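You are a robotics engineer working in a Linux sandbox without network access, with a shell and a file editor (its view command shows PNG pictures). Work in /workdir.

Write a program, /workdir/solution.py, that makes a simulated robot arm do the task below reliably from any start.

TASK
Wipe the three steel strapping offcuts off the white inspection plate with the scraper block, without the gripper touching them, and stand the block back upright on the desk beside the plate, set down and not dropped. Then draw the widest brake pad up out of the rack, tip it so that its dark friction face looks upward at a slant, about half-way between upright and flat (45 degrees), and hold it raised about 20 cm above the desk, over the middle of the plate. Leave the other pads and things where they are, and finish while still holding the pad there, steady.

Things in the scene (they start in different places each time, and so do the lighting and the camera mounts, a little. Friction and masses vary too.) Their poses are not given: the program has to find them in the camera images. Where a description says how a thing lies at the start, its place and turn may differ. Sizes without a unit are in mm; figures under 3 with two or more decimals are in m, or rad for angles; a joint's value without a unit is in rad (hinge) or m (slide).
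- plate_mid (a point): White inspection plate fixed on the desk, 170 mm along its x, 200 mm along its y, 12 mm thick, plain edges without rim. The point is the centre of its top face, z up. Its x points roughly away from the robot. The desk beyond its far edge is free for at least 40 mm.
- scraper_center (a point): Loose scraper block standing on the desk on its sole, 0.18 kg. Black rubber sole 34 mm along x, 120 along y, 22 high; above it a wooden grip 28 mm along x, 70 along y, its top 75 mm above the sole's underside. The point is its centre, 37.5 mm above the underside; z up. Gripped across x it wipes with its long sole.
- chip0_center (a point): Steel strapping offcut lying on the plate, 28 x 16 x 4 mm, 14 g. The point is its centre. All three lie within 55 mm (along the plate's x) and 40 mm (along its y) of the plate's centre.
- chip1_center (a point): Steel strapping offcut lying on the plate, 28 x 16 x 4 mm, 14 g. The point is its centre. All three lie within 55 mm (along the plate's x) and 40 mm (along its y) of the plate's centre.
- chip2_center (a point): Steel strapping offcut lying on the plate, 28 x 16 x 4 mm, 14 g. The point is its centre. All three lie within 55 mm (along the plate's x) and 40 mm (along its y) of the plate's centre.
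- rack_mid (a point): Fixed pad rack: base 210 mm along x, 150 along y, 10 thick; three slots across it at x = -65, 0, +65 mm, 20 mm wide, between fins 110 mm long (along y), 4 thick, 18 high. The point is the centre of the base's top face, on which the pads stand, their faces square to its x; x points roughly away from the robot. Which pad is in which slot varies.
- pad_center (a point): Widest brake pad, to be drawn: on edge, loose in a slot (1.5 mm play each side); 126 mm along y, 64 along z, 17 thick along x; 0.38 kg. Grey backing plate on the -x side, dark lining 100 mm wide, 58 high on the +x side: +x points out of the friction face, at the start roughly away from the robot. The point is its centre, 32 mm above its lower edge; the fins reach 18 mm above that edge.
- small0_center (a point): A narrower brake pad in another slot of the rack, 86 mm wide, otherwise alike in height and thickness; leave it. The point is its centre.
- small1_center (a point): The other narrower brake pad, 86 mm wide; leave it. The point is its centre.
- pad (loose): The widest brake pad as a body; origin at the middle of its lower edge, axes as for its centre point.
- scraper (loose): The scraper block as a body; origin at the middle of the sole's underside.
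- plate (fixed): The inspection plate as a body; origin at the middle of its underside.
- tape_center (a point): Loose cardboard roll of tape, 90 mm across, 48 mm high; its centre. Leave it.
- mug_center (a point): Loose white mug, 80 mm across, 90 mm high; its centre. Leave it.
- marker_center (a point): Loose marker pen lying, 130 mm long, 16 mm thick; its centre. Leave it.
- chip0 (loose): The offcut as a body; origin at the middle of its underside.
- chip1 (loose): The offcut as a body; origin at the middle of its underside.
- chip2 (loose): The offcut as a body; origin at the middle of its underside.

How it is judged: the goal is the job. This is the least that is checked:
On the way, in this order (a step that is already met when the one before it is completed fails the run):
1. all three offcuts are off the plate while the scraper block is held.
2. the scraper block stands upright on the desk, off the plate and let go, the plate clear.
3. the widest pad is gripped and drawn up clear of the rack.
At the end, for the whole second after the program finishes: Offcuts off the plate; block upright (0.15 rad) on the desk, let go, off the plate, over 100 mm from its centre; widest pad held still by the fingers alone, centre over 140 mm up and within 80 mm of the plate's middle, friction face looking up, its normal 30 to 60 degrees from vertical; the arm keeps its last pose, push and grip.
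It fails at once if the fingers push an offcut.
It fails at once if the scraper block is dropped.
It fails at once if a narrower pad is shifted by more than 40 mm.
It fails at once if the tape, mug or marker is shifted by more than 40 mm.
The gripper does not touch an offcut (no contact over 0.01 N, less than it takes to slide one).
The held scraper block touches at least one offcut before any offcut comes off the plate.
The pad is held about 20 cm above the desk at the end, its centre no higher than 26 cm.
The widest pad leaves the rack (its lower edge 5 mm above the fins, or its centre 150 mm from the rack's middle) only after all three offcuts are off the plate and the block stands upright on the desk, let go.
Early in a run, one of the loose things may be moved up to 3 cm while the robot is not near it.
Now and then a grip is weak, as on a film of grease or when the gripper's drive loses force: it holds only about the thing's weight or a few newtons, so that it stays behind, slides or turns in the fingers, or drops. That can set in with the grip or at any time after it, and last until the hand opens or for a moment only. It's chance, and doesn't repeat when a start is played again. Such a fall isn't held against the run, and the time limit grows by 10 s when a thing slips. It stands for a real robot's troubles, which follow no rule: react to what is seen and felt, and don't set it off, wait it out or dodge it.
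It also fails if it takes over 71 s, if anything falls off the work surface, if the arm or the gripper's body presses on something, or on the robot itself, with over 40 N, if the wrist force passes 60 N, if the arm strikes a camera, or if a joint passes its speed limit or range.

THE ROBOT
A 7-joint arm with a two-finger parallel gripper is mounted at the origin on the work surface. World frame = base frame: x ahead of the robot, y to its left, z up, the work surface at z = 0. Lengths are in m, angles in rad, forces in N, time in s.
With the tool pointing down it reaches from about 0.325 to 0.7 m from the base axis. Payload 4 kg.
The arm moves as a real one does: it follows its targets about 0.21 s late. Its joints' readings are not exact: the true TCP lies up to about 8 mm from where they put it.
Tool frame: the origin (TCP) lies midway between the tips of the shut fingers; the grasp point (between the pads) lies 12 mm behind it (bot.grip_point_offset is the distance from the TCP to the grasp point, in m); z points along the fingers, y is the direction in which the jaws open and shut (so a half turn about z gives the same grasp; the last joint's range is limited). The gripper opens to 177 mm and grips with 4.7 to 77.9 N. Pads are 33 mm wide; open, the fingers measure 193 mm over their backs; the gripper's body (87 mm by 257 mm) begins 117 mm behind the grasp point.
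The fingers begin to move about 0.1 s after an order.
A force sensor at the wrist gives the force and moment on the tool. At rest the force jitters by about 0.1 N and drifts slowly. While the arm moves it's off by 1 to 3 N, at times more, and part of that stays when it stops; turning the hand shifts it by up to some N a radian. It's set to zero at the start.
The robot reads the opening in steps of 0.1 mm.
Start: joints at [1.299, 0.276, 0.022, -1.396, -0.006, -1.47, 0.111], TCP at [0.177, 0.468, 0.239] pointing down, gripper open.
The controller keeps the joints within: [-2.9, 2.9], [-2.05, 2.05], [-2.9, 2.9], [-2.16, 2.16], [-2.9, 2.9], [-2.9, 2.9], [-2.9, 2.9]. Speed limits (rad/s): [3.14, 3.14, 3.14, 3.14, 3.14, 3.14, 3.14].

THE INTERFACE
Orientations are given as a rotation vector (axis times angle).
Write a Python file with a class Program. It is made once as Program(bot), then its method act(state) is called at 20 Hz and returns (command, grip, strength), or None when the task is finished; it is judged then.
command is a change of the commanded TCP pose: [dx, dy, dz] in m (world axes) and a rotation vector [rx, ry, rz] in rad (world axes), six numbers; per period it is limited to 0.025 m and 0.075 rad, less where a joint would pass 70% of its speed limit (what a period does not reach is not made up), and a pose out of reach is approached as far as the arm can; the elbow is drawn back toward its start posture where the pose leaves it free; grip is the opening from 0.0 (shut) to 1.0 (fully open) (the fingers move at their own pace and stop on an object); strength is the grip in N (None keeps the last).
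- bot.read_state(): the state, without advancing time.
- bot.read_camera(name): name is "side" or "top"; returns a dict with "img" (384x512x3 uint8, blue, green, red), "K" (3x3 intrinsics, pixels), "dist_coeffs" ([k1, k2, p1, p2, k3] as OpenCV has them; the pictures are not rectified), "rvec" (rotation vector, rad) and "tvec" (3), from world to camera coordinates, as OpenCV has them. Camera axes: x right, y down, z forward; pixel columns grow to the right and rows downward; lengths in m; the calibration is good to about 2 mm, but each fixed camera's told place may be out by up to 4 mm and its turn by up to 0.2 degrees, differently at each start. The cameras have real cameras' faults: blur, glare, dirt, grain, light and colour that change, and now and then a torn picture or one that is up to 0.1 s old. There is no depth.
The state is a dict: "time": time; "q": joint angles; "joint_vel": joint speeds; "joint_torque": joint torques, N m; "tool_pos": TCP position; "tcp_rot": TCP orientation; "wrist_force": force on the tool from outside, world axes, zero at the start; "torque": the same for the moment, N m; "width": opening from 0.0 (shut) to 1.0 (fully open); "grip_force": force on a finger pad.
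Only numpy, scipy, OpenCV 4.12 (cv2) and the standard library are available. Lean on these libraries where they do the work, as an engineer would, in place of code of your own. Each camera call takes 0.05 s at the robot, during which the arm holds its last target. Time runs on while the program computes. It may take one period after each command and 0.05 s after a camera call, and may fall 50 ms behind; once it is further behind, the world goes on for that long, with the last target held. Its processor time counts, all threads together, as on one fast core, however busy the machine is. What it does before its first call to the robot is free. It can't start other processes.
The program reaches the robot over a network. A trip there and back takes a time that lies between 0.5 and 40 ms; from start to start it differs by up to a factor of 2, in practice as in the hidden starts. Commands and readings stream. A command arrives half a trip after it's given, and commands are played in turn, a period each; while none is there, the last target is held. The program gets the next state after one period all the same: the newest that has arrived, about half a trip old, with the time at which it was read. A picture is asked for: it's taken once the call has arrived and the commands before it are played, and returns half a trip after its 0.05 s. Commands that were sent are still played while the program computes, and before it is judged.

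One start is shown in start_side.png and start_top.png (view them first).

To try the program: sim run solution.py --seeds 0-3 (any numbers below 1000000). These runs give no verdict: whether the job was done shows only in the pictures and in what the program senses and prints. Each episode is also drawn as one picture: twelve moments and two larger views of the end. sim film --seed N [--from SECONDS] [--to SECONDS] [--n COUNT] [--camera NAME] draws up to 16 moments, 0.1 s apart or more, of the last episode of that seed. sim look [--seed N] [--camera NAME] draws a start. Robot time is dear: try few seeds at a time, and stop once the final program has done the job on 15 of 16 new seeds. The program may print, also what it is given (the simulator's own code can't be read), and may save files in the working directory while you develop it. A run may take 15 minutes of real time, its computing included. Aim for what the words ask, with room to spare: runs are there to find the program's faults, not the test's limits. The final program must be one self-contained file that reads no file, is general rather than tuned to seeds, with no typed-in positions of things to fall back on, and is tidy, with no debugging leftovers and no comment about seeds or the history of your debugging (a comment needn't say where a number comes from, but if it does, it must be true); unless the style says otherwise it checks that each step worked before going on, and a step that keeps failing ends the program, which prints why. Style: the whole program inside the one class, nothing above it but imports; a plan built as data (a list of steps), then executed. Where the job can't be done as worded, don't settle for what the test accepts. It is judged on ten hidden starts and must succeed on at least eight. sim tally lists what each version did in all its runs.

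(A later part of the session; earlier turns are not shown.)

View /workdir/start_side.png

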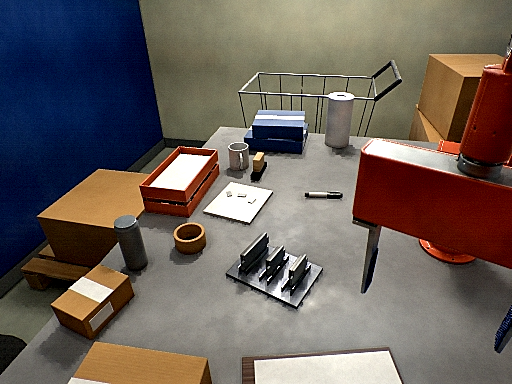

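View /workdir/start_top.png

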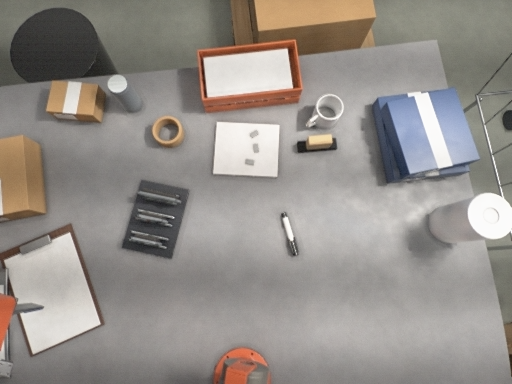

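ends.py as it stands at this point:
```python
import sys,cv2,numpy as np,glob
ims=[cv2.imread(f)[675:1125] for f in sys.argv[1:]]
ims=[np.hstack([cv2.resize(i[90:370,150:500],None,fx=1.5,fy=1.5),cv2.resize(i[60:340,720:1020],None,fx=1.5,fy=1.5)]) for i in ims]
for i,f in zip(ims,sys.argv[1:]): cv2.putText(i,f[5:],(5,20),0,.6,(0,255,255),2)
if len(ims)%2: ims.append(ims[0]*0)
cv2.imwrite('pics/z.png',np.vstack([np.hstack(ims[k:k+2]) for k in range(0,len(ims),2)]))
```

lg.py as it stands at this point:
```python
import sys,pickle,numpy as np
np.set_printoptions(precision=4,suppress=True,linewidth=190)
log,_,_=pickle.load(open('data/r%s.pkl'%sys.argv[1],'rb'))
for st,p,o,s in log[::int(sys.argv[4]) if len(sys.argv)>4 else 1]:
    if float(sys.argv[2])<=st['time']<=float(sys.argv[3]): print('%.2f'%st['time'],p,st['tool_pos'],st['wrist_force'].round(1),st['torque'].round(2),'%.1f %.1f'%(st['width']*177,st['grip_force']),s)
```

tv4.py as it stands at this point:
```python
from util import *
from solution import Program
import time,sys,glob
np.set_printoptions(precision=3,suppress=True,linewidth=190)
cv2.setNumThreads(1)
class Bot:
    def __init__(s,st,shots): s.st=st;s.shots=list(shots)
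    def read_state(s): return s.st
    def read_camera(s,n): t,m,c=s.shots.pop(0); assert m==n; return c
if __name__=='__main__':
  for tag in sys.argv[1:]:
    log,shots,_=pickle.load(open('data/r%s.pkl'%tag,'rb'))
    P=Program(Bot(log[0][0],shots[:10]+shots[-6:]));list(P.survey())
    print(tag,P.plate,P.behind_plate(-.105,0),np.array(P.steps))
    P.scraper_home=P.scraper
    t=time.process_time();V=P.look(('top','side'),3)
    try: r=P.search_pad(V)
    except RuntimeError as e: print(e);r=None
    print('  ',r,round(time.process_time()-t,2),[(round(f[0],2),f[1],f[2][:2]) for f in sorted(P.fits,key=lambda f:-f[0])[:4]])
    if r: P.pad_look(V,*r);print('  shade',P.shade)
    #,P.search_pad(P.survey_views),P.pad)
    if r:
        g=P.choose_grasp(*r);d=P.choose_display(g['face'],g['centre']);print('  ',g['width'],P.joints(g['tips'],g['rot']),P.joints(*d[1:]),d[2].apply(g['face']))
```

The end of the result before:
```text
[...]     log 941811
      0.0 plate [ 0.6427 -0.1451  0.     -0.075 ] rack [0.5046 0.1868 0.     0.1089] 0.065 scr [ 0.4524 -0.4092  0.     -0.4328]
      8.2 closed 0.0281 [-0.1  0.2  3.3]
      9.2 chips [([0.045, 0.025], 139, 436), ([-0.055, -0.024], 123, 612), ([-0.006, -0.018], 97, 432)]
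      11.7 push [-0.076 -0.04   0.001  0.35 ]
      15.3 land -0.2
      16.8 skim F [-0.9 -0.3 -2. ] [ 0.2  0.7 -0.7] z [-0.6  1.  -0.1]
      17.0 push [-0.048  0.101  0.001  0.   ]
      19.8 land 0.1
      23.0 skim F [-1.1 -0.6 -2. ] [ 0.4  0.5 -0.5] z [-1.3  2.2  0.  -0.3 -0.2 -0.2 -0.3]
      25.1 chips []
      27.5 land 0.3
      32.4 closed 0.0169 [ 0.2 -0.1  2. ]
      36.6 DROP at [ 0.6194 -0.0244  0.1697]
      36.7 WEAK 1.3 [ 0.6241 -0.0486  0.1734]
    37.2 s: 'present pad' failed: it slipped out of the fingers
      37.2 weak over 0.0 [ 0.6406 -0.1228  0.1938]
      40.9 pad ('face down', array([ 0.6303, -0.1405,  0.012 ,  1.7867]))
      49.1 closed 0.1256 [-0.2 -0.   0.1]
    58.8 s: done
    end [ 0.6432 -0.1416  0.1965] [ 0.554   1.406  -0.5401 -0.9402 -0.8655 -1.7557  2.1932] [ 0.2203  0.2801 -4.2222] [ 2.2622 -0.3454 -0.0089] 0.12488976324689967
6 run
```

```bash
cd /workdir; python3 - <<'E'
import pickle,numpy as np,cv2
rows=[]
for tag,tt in (('896525',(8.8,18.5,27.6)),('561715',(8.9,18.9,27.6)),('650470',(8.8,18.8,36.6))):
    _,shots,_=pickle.load(open('data/r%s.pkl'%tag,'rb'));r=[]
    for t in tt:
        im=np.mean([c['img'] for u,n,c in shots if abs(u-t)<.1 and n=='side'],0).astype(np.uint8)[140:260,190:330]
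        r.append(cv2.resize(im,None,fx=4.5,fy=4.5,interpolation=cv2.INTER_CUBIC))
    rows.append(np.hstack(r))
cv2.imwrite('pics/z2.png',np.vstack(rows))
E
python3 ends.py $(ls -t pics/film_*_2[0-5].png | head -6 | sort); python3 lg.py 561715 13.1 17 2; python3 lg.py 482028 12.7 14.8 2
```

View /workdir/pics/z2.png

View /workdir/pics/z.png

```text
13.10 [ 0.5745 -0.0148  0.0472] [ 0.5748 -0.0141  0.0469] [ 0.  -0.4 -1.9] [-0.01  0.02  0.01] 28.1 13.9 14.0
13.20 [ 0.5745 -0.0148  0.0468] [ 0.5748 -0.0141  0.0465] [-0.3 -0.1 -0.6] [-0.   0.1  0. ] 28.1 13.9 14.0
13.30 [ 0.5745 -0.0148  0.0464] [ 0.5748 -0.0141  0.0464] [-0.8  0.4  1.8] [ 0.04  0.28 -0.03] 28.1 13.8 14.0
13.40 [ 0.5745 -0.0148  0.0527] [ 0.5748 -0.014   0.0463] [-1.3  0.9  4.1] [ 0.11  0.42 -0.04] 28.1 13.9 14.0
13.50 [ 0.5745 -0.0148  0.0477] [ 0.5749 -0.014   0.0463] [-1.6  0.9  4.9] [ 0.11  0.5  -0.05] 28.0 13.8 14.0
13.60 [ 0.5745 -0.0148  0.0477] [ 0.5748 -0.014   0.0463] [0.  0.4 2.9] [ 0.06 -0.02 -0.02] 28.1 13.9 14.0
13.70 [ 0.5745 -0.0148  0.0477] [ 0.5748 -0.014   0.0463] [-0.   0.6  2.7] [ 0.09 -0.02 -0.01] 28.1 13.9 14.0
13.80 [ 0.5745 -0.0148  0.0477] [ 0.5748 -0.014   0.0463] [-0.1  0.7  2.5] [ 0.11 -0.01  0.  ] 28.1 13.9 14.0
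13.90 [ 0.5765 -0.0146  0.0478] [ 0.5748 -0.014   0.0463] [-0.2  0.7  2.6] [ 0.13 -0.   -0.  ] 28.1 13.9 14.0
14.00 [ 0.5814 -0.0142  0.0479] [ 0.5748 -0.014   0.0463] [-0.2  0.7  2.4] [ 0.14 -0.01  0.01] 28.1 13.9 14.0
14.10 [ 0.5884 -0.0135  0.048 ] [ 0.5749 -0.0141  0.0464] [-0.1  0.1 -0.1] [0.05 0.02 0.01] 28.1 13.9 14.0
14.20 [ 0.5953 -0.0129  0.0481] [ 0.5769 -0.0141  0.0464] [-2.4 -0.7  1.9] [-0.16  0.6  -0.05] 28.0 13.8 14.0
14.30 [ 0.6023 -0.0123  0.0482] [ 0.5828 -0.0139  0.0465] [-1.3 -0.7 -0. ] [-0.16  0.46 -0.04] 28.0 13.8 14.0
14.40 [ 0.6092 -0.0116  0.0483] [ 0.5893 -0.0137  0.0466] [-1.9 -0.6  1.3] [-0.18  0.57 -0.06] 28.0 13.8 14.0
14.50 [ 0.6162 -0.011   0.0484] [ 0.5964 -0.0135  0.0466] [-0.9  0.2  0.9] [-0.14  0.46 -0.05] 28.0 13.8 14.0
14.60 [ 0.6231 -0.0103  0.0484] [ 0.6035 -0.0127  0.0466] [-0.5 -0.5  0.3] [-0.18  0.36 -0.03] 28.0 13.9 14.0
14.70 [ 0.6301 -0.0097  0.0484] [ 0.6106 -0.0114  0.0466] [-0.8 -0.8 -0.6] [-0.14  0.29 -0.01] 28.0 13.9 14.0
14.80 [ 0.637  -0.0091  0.0484] [ 0.6176 -0.0104  0.0466] [-0.7 -0.5 -0.3] [-0.1   0.21 -0.02] 28.0 13.9 14.0
14.90 [ 0.644  -0.0084  0.0484] [ 0.6246 -0.0095  0.0466] [-0.6 -0.8 -1.5] [-0.07  0.14 -0.  ] 28.0 13.9 14.0
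15.00 [ 0.6509 -0.0078  0.0484] [ 0.6315 -0.0087  0.0466] [ 0.2  0.5 -1.7] [-0.04  0.09 -0.  ] 28.0 13.9 14.0
15.10 [ 0.6579 -0.0071  0.0484] [ 0.6385 -0.008   0.0467] [ 0.2 -0.2 -1.9] [-0.02  0.04 -0.  ] 28.0 13.9 14.0
15.20 [ 0.6648 -0.0065  0.0484] [ 0.6454 -0.0074  0.0467] [ 0.5 -0.5 -2.5] [-0.03  0.03  0.02] 28.0 13.9 14.0
15.30 [ 0.6718 -0.0059  0.0484] [ 0.6524 -0.0068  0.0468] [ 0.1  0.1 -2.2] [-0.02  0.02  0.01] 28.0 13.9 14.0
15.40 [ 0.6787 -0.0052  0.0484] [ 0.6593 -0.0062  0.0468] [-0.1 -1.  -1.6] [-0.02  0.03  0.02] 28.0 13.9 14.0
15.50 [ 0.6857 -0.0046  0.0484] [ 0.6662 -0.0056  0.0468] [ 0.2 -0.2 -1.8] [-0.01  0.03  0.01] 28.0 13.9 14.0
15.60 [ 0.6926 -0.0039  0.0484] [ 0.6732 -0.005   0.0468] [-0.3 -0.6 -1.5] [-0.01  0.04  0.01] 28.0 13.9 14.0
15.70 [ 0.6996 -0.0033  0.0484] [ 0.6801 -0.0044  0.0468] [ 0.3 -0.7 -2.3] [-0.02  0.02  0.  ] 28.0 13.9 14.0
15.80 [ 0.7065 -0.0027  0.0484] [ 0.6871 -0.0037  0.0468] [ 0.2 -0.5 -2. ] [-0.02  0.03  0.03] 28.0 13.9 14.0
15.90 [ 0.7135 -0.002   0.0484] [ 0.694  -0.0031  0.0468] [ 0.3 -0.3 -2. ] [-0.02  0.04  0.02] 28.0 13.9 14.0
16.00 [ 0.7204 -0.0014  0.0484] [ 0.701  -0.0025  0.0468] [ 0.2 -0.6 -2.1] [-0.02  0.04  0.01] 28.0 13.9 14.0
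16.10 [ 0.7274 -0.0007  0.0484] [ 0.7079 -0.0018  0.0468] [-0.2 -1.  -1.5] [-0.02  0.03  0.01] 28.0 13.9 14.0
16.20 [ 0.7343 -0.0001  0.0484] [ 0.7149 -0.0012  0.0468] [-0.5 -1.  -2.4] [-0.02  0.02  0.01] 28.0 13.9 14.0
16.30 [0.7406 0.0005 0.0484] [ 0.7218 -0.0005  0.0467] [ 0.2 -1.4 -1.8] [-0.01  0.02  0.01] 28.0 13.9 14.0
16.40 [0.744  0.0008 0.0484] [0.7288 0.0001 0.0467] [-0.1 -0.  -2.2] [-0.01  0.01  0.  ] 28.0 13.9 14.0
16.50 [0.7447 0.0009 0.0484] [0.7354 0.0008 0.0466] [ 0.  -0.6 -1.7] [-0.   -0.01  0.01] 28.0 13.9 14.0
16.60 [0.7447 0.0009 0.0484] [0.7409 0.0013 0.0465] [-0.  -0.1 -1.4] [-0.    0.01  0.01] 28.0 13.9 14.0
16.70 [0.7447 0.0009 0.0484] [0.7443 0.0016 0.0466] [ 0.3 -0.3 -1.6] [-0.01 -0.01  0.01] 28.0 13.9 14.0
16.80 [0.7409 0.0005 0.0493] [0.7449 0.0016 0.0467] [ 0.1 -0.4 -1.8] [-0.01  0.01  0.01] 28.0 13.9 14.0
16.90 [ 0.7215 -0.0013  0.0537] [0.7452 0.0016 0.0469] [ 0.3 -0.1 -2. ] [-0.   -0.01  0.01] 28.0 13.9 14.0
17.00 [ 0.7099 -0.0023  0.0564] [0.7442 0.0015 0.0461] [ 6.  -0.5  1.8] [ 0.04 -0.77  0.01] 28.0 14.0 14.0
12.78 [ 0.5204 -0.0951  0.0542] [ 0.5205 -0.0949  0.0479] [0.2 1.3 1.7] [0.04 0.02 0.01] 28.0 13.9 14.0
12.88 [ 0.5204 -0.0951  0.0542] [ 0.5205 -0.0948  0.0478] [-0.2  1.2  3.1] [0.08 0.08 0.01] 28.0 13.9 14.0
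12.98 [ 0.5204 -0.0951  0.0492] [ 0.5205 -0.0949  0.0478] [0.2 1.3 2.6] [ 0.1  -0.04  0.  ] 28.0 13.9 14.0
13.08 [ 0.5204 -0.0951  0.0492] [ 0.5192 -0.0951  0.048 ] [ 0.3  0.1 -0.8] [-0.03 -0.05  0.03] 28.0 13.9 14.0
13.18 [ 0.5204 -0.0951  0.0492] [ 0.5192 -0.0951  0.048 ] [ 0.5  0.1 -1.4] [-0.   -0.07  0.02] 28.0 13.9 14.0
13.28 [ 0.5211 -0.0953  0.0492] [ 0.5192 -0.0952  0.048 ] [ 0.4  0.1 -1.3] [ 0.01 -0.1   0.02] 28.0 13.9 14.0
13.38 [ 0.5244 -0.0961  0.0493] [ 0.5192 -0.0951  0.048 ] [ 0.1  0.2 -2.1] [-0.02  0.02  0.  ] 28.0 13.9 14.0
13.48 [ 0.5304 -0.0977  0.0494] [ 0.5194 -0.0951  0.0485] [-0.   0.3 -2.7] [0.   0.02 0.01] 28.0 13.9 14.0
13.58 [ 0.5371 -0.0993  0.0493] [ 0.5222 -0.0957  0.0505] [-0.1  0.3 -1.7] [0.   0.07 0.01] 28.0 13.9 14.0
13.68 [ 0.5437 -0.101   0.0492] [ 0.5275 -0.0969  0.0515] [-0.5 -0.1 -2.1] [0.01 0.03 0.  ] 28.0 13.9 14.0
13.78 [ 0.5504 -0.1027  0.049 ] [ 0.533  -0.0982  0.051 ] [-0.3 -0.1 -1.3] [0.07 0.06 0.01] 28.0 13.9 14.0
13.88 [ 0.5571 -0.1044  0.0489] [ 0.5393 -0.0998  0.0503] [ 0.5 -0.  -2.3] [0. 0. 0.] 28.0 13.9 14.0
13.98 [ 0.5637 -0.1061  0.0489] [ 0.5454 -0.1015  0.0495] [ 0.7  0.4 -1.9] [-0.01  0.04  0.01] 28.0 13.9 14.0
14.08 [ 0.5704 -0.1078  0.0489] [ 0.552  -0.1031  0.0491] [ 0.2 -0.1 -2.2] [0.01 0.02 0.01] 28.0 13.9 14.0
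14.18 [ 0.5771 -0.1095  0.0489] [ 0.5586 -0.1048  0.049 ] [ 0.9  0.2 -2. ] [-0.01  0.04 -0.01] 28.0 13.9 14.0
14.28 [ 0.5837 -0.1112  0.0489] [ 0.5653 -0.1065  0.0489] [-0.3  0.8 -1.9] [ 0.    0.02 -0.01] 28.0 13.9 14.0
14.38 [ 0.5904 -0.1128  0.0489] [ 0.572  -0.1081  0.0488] [ 0.1  0.3 -2.3] [ 0.01  0.03 -0.  ] 28.0 13.9 14.0
14.48 [ 0.5971 -0.1145  0.0489] [ 0.5786 -0.1098  0.0489] [ 0.4  0.9 -2.2] [ 0.01  0.04 -0.01] 28.0 13.9 14.0
14.58 [ 0.6037 -0.1162  0.049 ] [ 0.5853 -0.1115  0.0489] [-0.   0.4 -2.1] [-0.    0.03 -0.  ] 28.0 13.9 14.0
14.68 [ 0.6104 -0.1179  0.049 ] [ 0.592  -0.1132  0.0489] [-0.4  0.3 -2.1] [ 0.    0.02 -0.01] 28.0 13.9 14.0
14.78 [ 0.6171 -0.1196  0.049 ] [ 0.5986 -0.1149  0.0489] [ 0.1  0.2 -2. ] [-0.01  0.03 -0.01] 28.0 13.9 14.0
```

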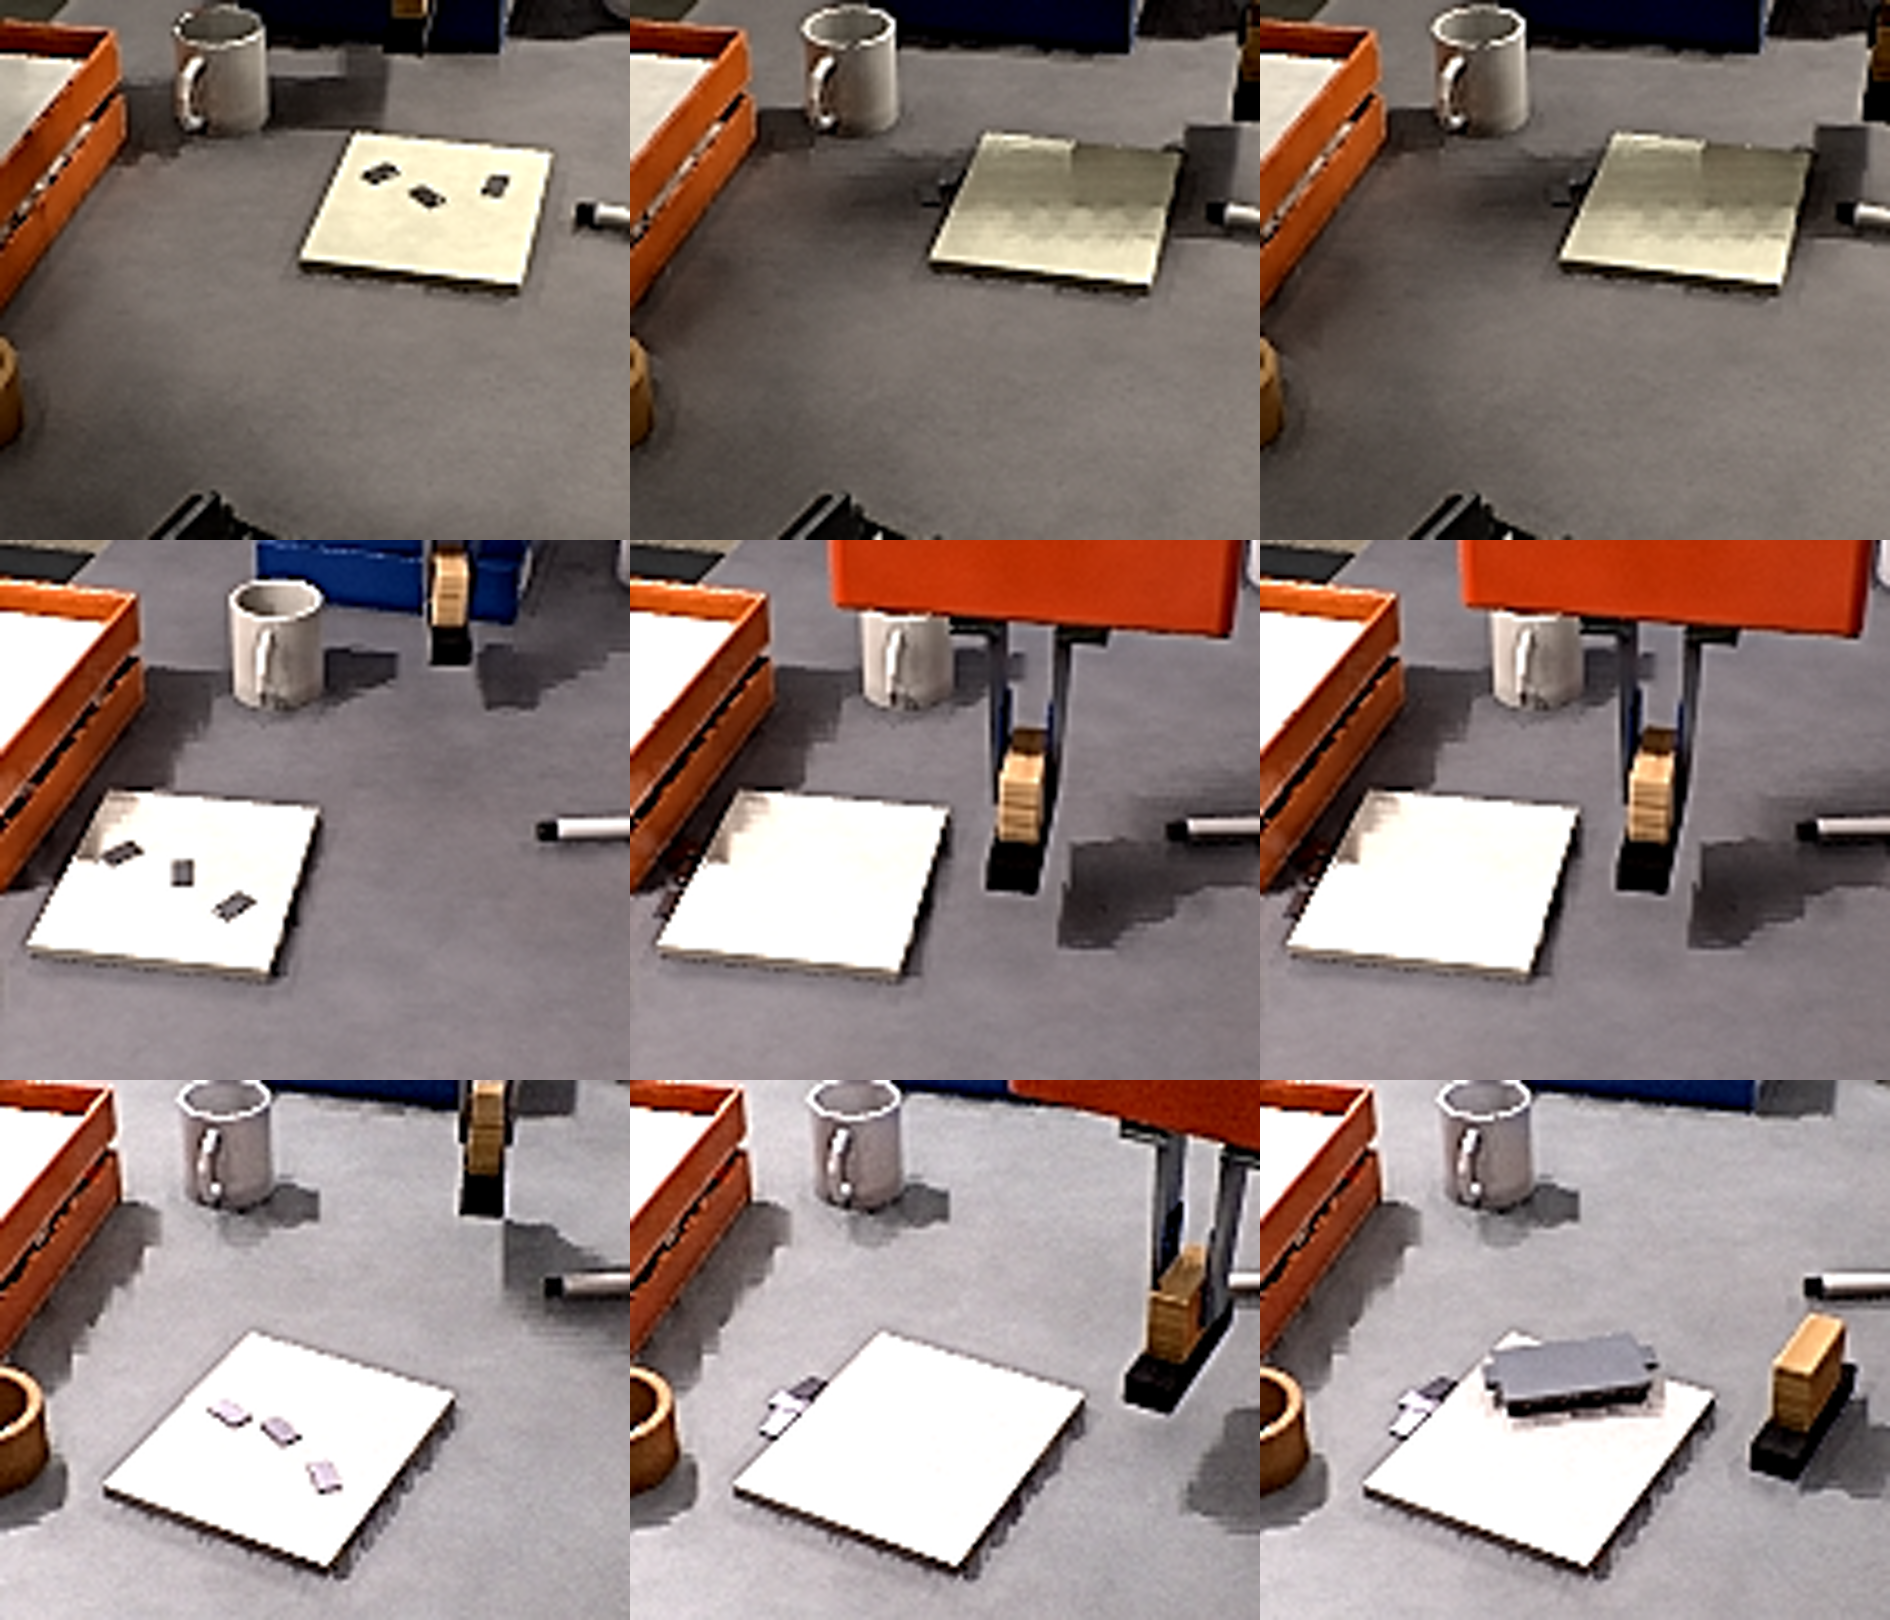

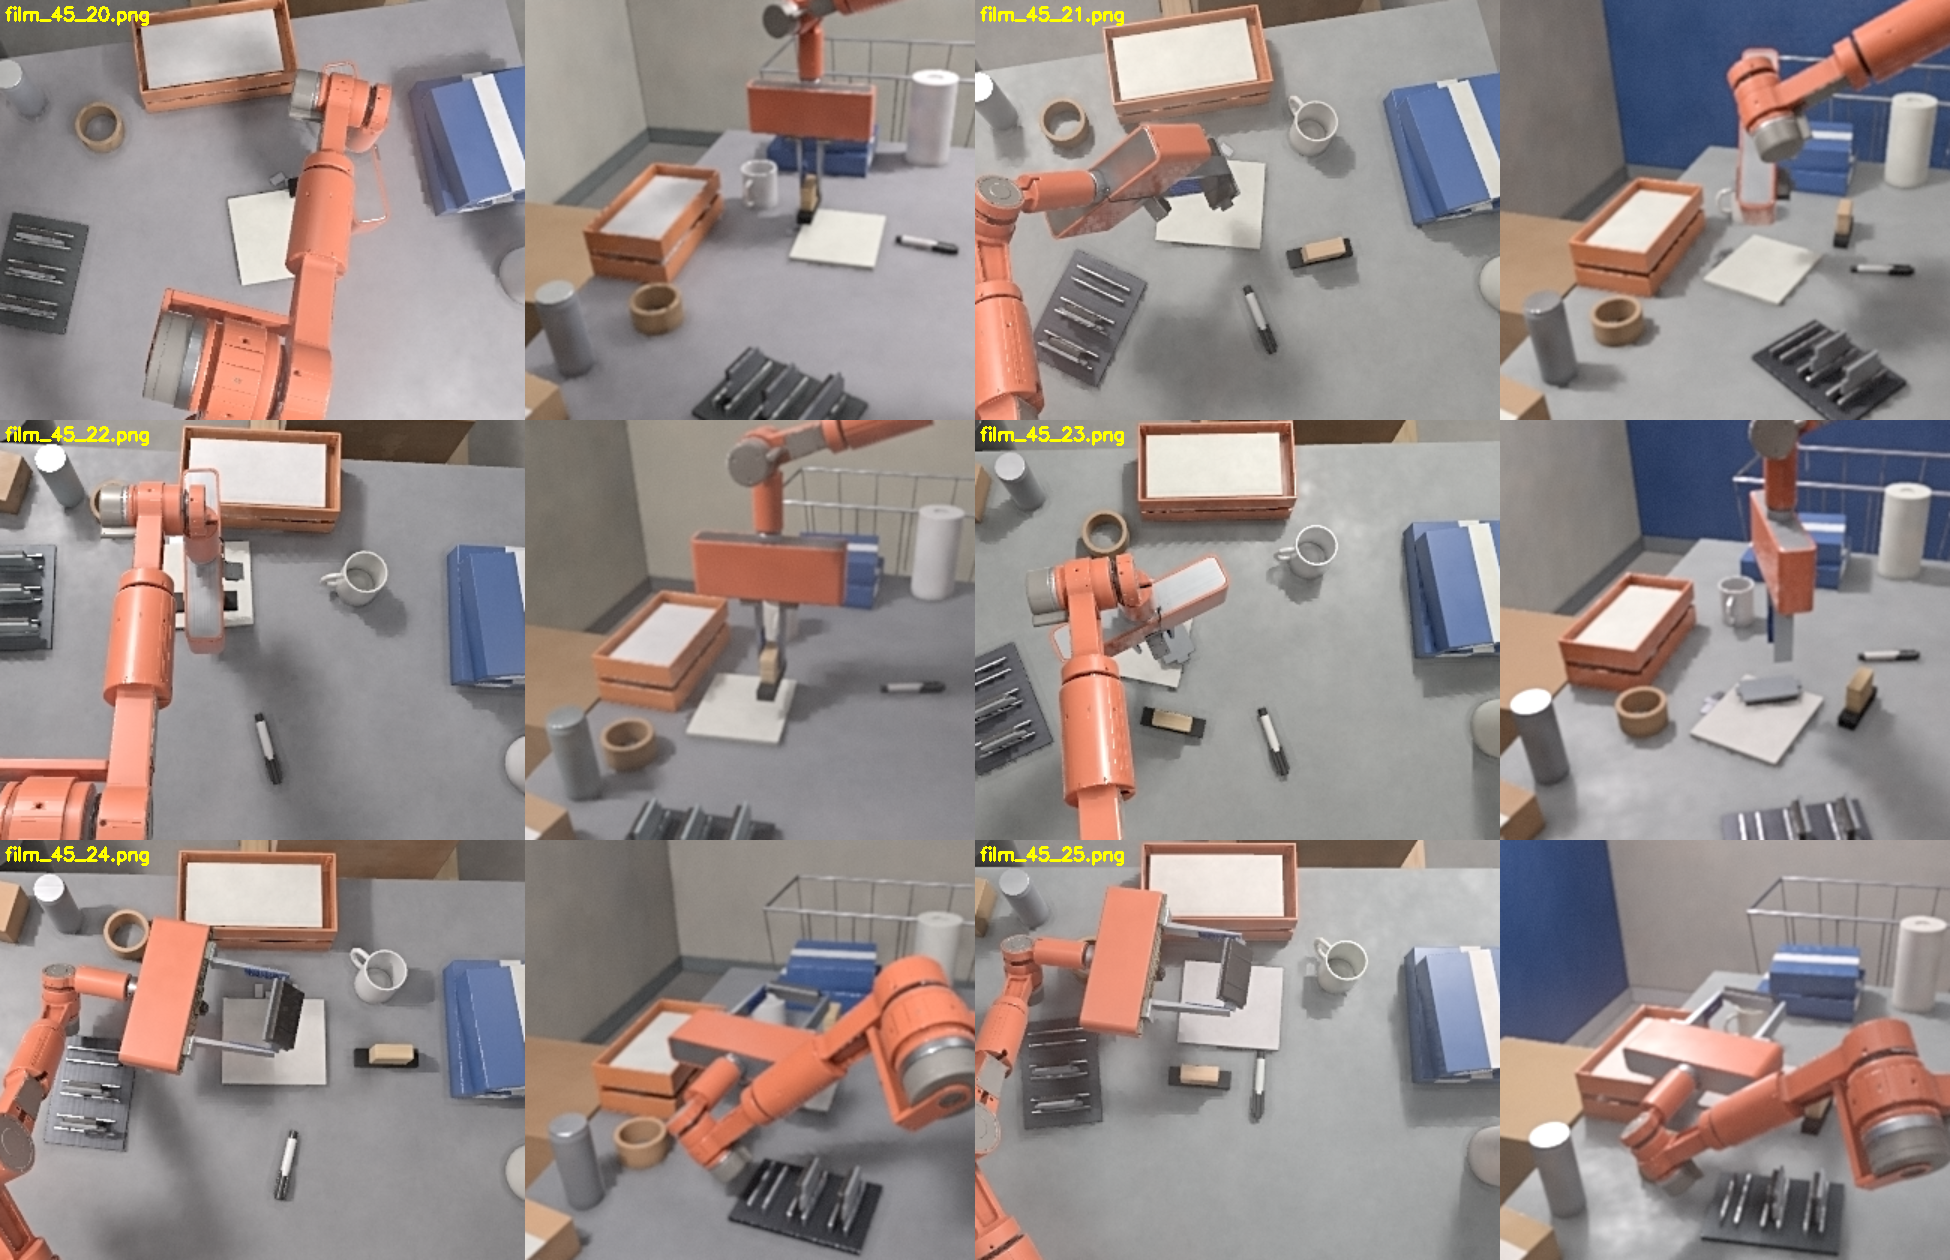

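```bash
cd /workdir; cat > tv6.py <<'E'
from tv4 import *
CH=[(-.014,.014,-.008,.008,0,.004)]
for f in sorted(glob.glob('data/r??????.pkl')):
    log,shots,dd=pickle.load(open(f,'rb'))
    P=Program(Bot(log[0][0],shots[:10]))
    list(P.survey())
    ts=sorted({t for t,n,c in shots if t>8})
    out=[]
    for k,t in enumerate(ts):
        cs=[c for u,n,c in shots if u==t]
        if len(cs)!=2: continue
        st=[l[0] for l in log if l[0]['time']==t][0]
        if P.floor(st['tool_pos']+[.03,0,0],.1)==.012 or st['width']>.2: continue
        v=P.make_view(cs);v['eye']=v['eye']+P.camera_shift['side']
        r=[]
        for c in P.find_chips(v,12):
            at=P.plate_from_side[:3]+P.turn(P.plate[3])@(*c['at'],.012)
            sc=max(P.refine(CH,np.append(at,y),[v],.004)[1] for y in np.arange(0,3.1,.52))
            r.append('(%d,%d c%d s%.2f)'%(*(c['at']*1000),c['contrast'],sc))
        if r: out.append('%.0f:'%t+''.join(r))
    print(f[6:12],round(P.chip_contrast),' '.join(out[:3]))
E
OMP_NUM_THREADS=1 python3 tv6.py
cat > tv7.py <<'E'
from tv4 import *
log,shots,dd=pickle.load(open('data/r650470.pkl','rb'))
P=Program(Bot(log[0][0],shots[:10]+shots[-6:]));list(P.survey());P.scraper=dd['scraper'];P.scraper_home=dd['scraper_home']
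V=P.look(('top','side'),3);print(P.find_change(V))
o=P.pad_look
def pl(v,r,p): x=o(v,r,p);print(r,p,round(x,2));return x
P.pad_look=pl;rf=P.refine
def r2(*a): x=rf(*a);print(round(x[1],2),end=' ');return x
P.refine=r2
P.search_pad(V)
cv2.imwrite('pics/z.png',np.hstack([P.plan_view(v,P.plate+(0,0,.029,0),np.array([.15,.15]),.0005) for v in V]).clip(0,255).astype(np.uint8))
E
python3 tv7.py
```

View /workdir/pics/z.png

```text
061383 94 
064038 134 10:(45,22 c126 s1.26)(-2,-7 c115 s1.29)(-44,28 c115 s1.26)
220359 120 
250795 171 10:(54,-39 c190 s0.90)(4,29 c174 s1.22)(-40,27 c171 s1.14)
251795 166 41:(-47,-7 c168 s1.16)(3,-37 c160 s1.15)(48,20 c159 s1.11) 53:(-69,-9 c20 s0.45)(-28,-77 c19 s0.49)
351332 140 
352332 154 
355332 91 
423360 58 
442413 108 9:(-46,-23 c154 s1.21)(12,26 c135 s1.14)(50,-21 c128 s1.14)(63,-84 c34 s0.51)(-71,72 c25 s0.57)(10,-86 c22 s0.38)(-69,-74 c15 s0.57)(-39,23 c14 s0.24) 21:(-72,72 c21 s0.58)(-23,68 c16 s0.28)
449413 157 9:(-44,-29 c162 s1.23)(50,17 c155 s1.23)(3,33 c152 s1.26) 18:(-73,26 c62 s0.44)(-73,-82 c32 s0.29)(-15,-31 c28 s0.14)(-52,4 c21 s0.20)
482028 154 9:(9,9 c158 s1.16)(54,-26 c157 s1.13)(-43,32 c151 s1.15)
484035 122 9:(5,-6 c133 s1.13)(47,-8 c132 s1.07)(-48,25 c119 s1.17)
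484358 145 
519413 110 9:(30,-6 c132 s0.49)(-46,27 c123 s1.19)(-1,-79 c40 s1.00) 18:(-2,-84 c36 s1.00)
522413 158 9:(-50,31 c166 s1.11)(46,-6 c159 s1.16)(8,35 c147 s1.21) 23:(46,-5 c160 s1.16)(-50,31 c160 s1.09)(8,35 c146 s1.20)
538035 106 9:(-39,8 c130 s1.16)(47,34 c117 s0.96)(5,-30 c116 s1.02)
561715 140 9:(-2,0 c140 s1.25)(59,-24 c139 s0.59)(-48,33 c126 s1.18)(68,-86 c46 s0.64) 19:(71,-40 c111 s0.23) 28:(71,-40 c110 s0.23)
564988 147 9:(-44,-10 c163 s1.24)(7,1 c160 s1.19)(50,20 c150 s1.12)
643036 112 9:(48,-25 c124 s1.08)(0,-3 c113 s1.19)(-41,-10 c110 s1.15) 20:(-69,26 c41 s0.40)(6,82 c18 s0.56)
650470 91 9:(23,-2 c102 s0.39)(-44,27 c84 s0.87)
653988 176 9:(4,-37 c179 s1.08)(49,0 c176 s1.07)(-51,-9 c172 s1.18)
660988 182 9:(-42,25 c185 s1.12)(2,19 c184 s1.15)(46,-25 c182 s1.20)
711988 114 9:(0,31 c123 s1.19)(50,28 c122 s1.20)(-48,-16 c116 s0.97)
786891 145 9:(4,24 c145 s1.18)(-45,1 c140 s1.25)(52,-39 c129 s1.13)
896525 153 9:(4,-6 c160 s1.15)(49,-35 c156 s1.12)(-46,-34 c142 s1.19) 18:(24,-80 c96 s1.05)(-75,0 c44 s0.42)(-17,7 c32 s0.75)(-60,15 c29 s0.57)(-4,27 c23 s0.54)(-74,40 c22 s0.50)(44,45 c21 s0.56)(-61,-86 c21 s0.49)(-51,42 c20 s0.71) 28:(28,-81 c96 s1.04)(-68,26 c43 s0.45)(-18,9 c31 s0.69)(-59,17 c28 s0.52)(-4,27 c24 s0.61)(-62,-86 c22 s0.53)(44,40 c19 s0.55)
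941811 120 9:(45,22 c139 s0.91)(-53,-24 c123 s0.96)(-4,-21 c96 s0.82)
[ 0.536 -0.004  0.012  0.   ]
0.53 edge [0.521 0.014 0.016 1.975] -0.07
0.66 edge [0.521 0.008 0.019 5.147] 0.06
0.6 edge [0.528 0.023 0.021 2.004] -0.02
0.64 edge [0.533 0.014 0.019 5.146] 0.06
0.53 edge [0.531 0.017 0.016 1.989] -0.06
0.63 edge [0.531 0.013 0.02  5.196] 0.05
0.51 edge [0.529 0.006 0.009 2.023] 0.03
0.62 edge [0.529 0.011 0.019 5.214] 0.05
0.6 face up [ 0.548 -0.023  0.009  2.021] -0.07
0.51 face up [ 0.53  -0.018  0.017  1.959] -0.07
0.6 face up [ 0.549 -0.023  0.009  2.02 ] -0.07
0.47 face up [ 0.534 -0.031  0.009  2.029] -0.07
0.57 face down [ 0.548 -0.024  0.011  2.02 ] 0.07
0.46 face down [ 0.536 -0.017  0.006  2.004] 0.07
0.57 face down [ 0.548 -0.024  0.011  2.02 ] 0.07
0.43 face down [ 0.537 -0.029  0.012  2.047] 0.07
```

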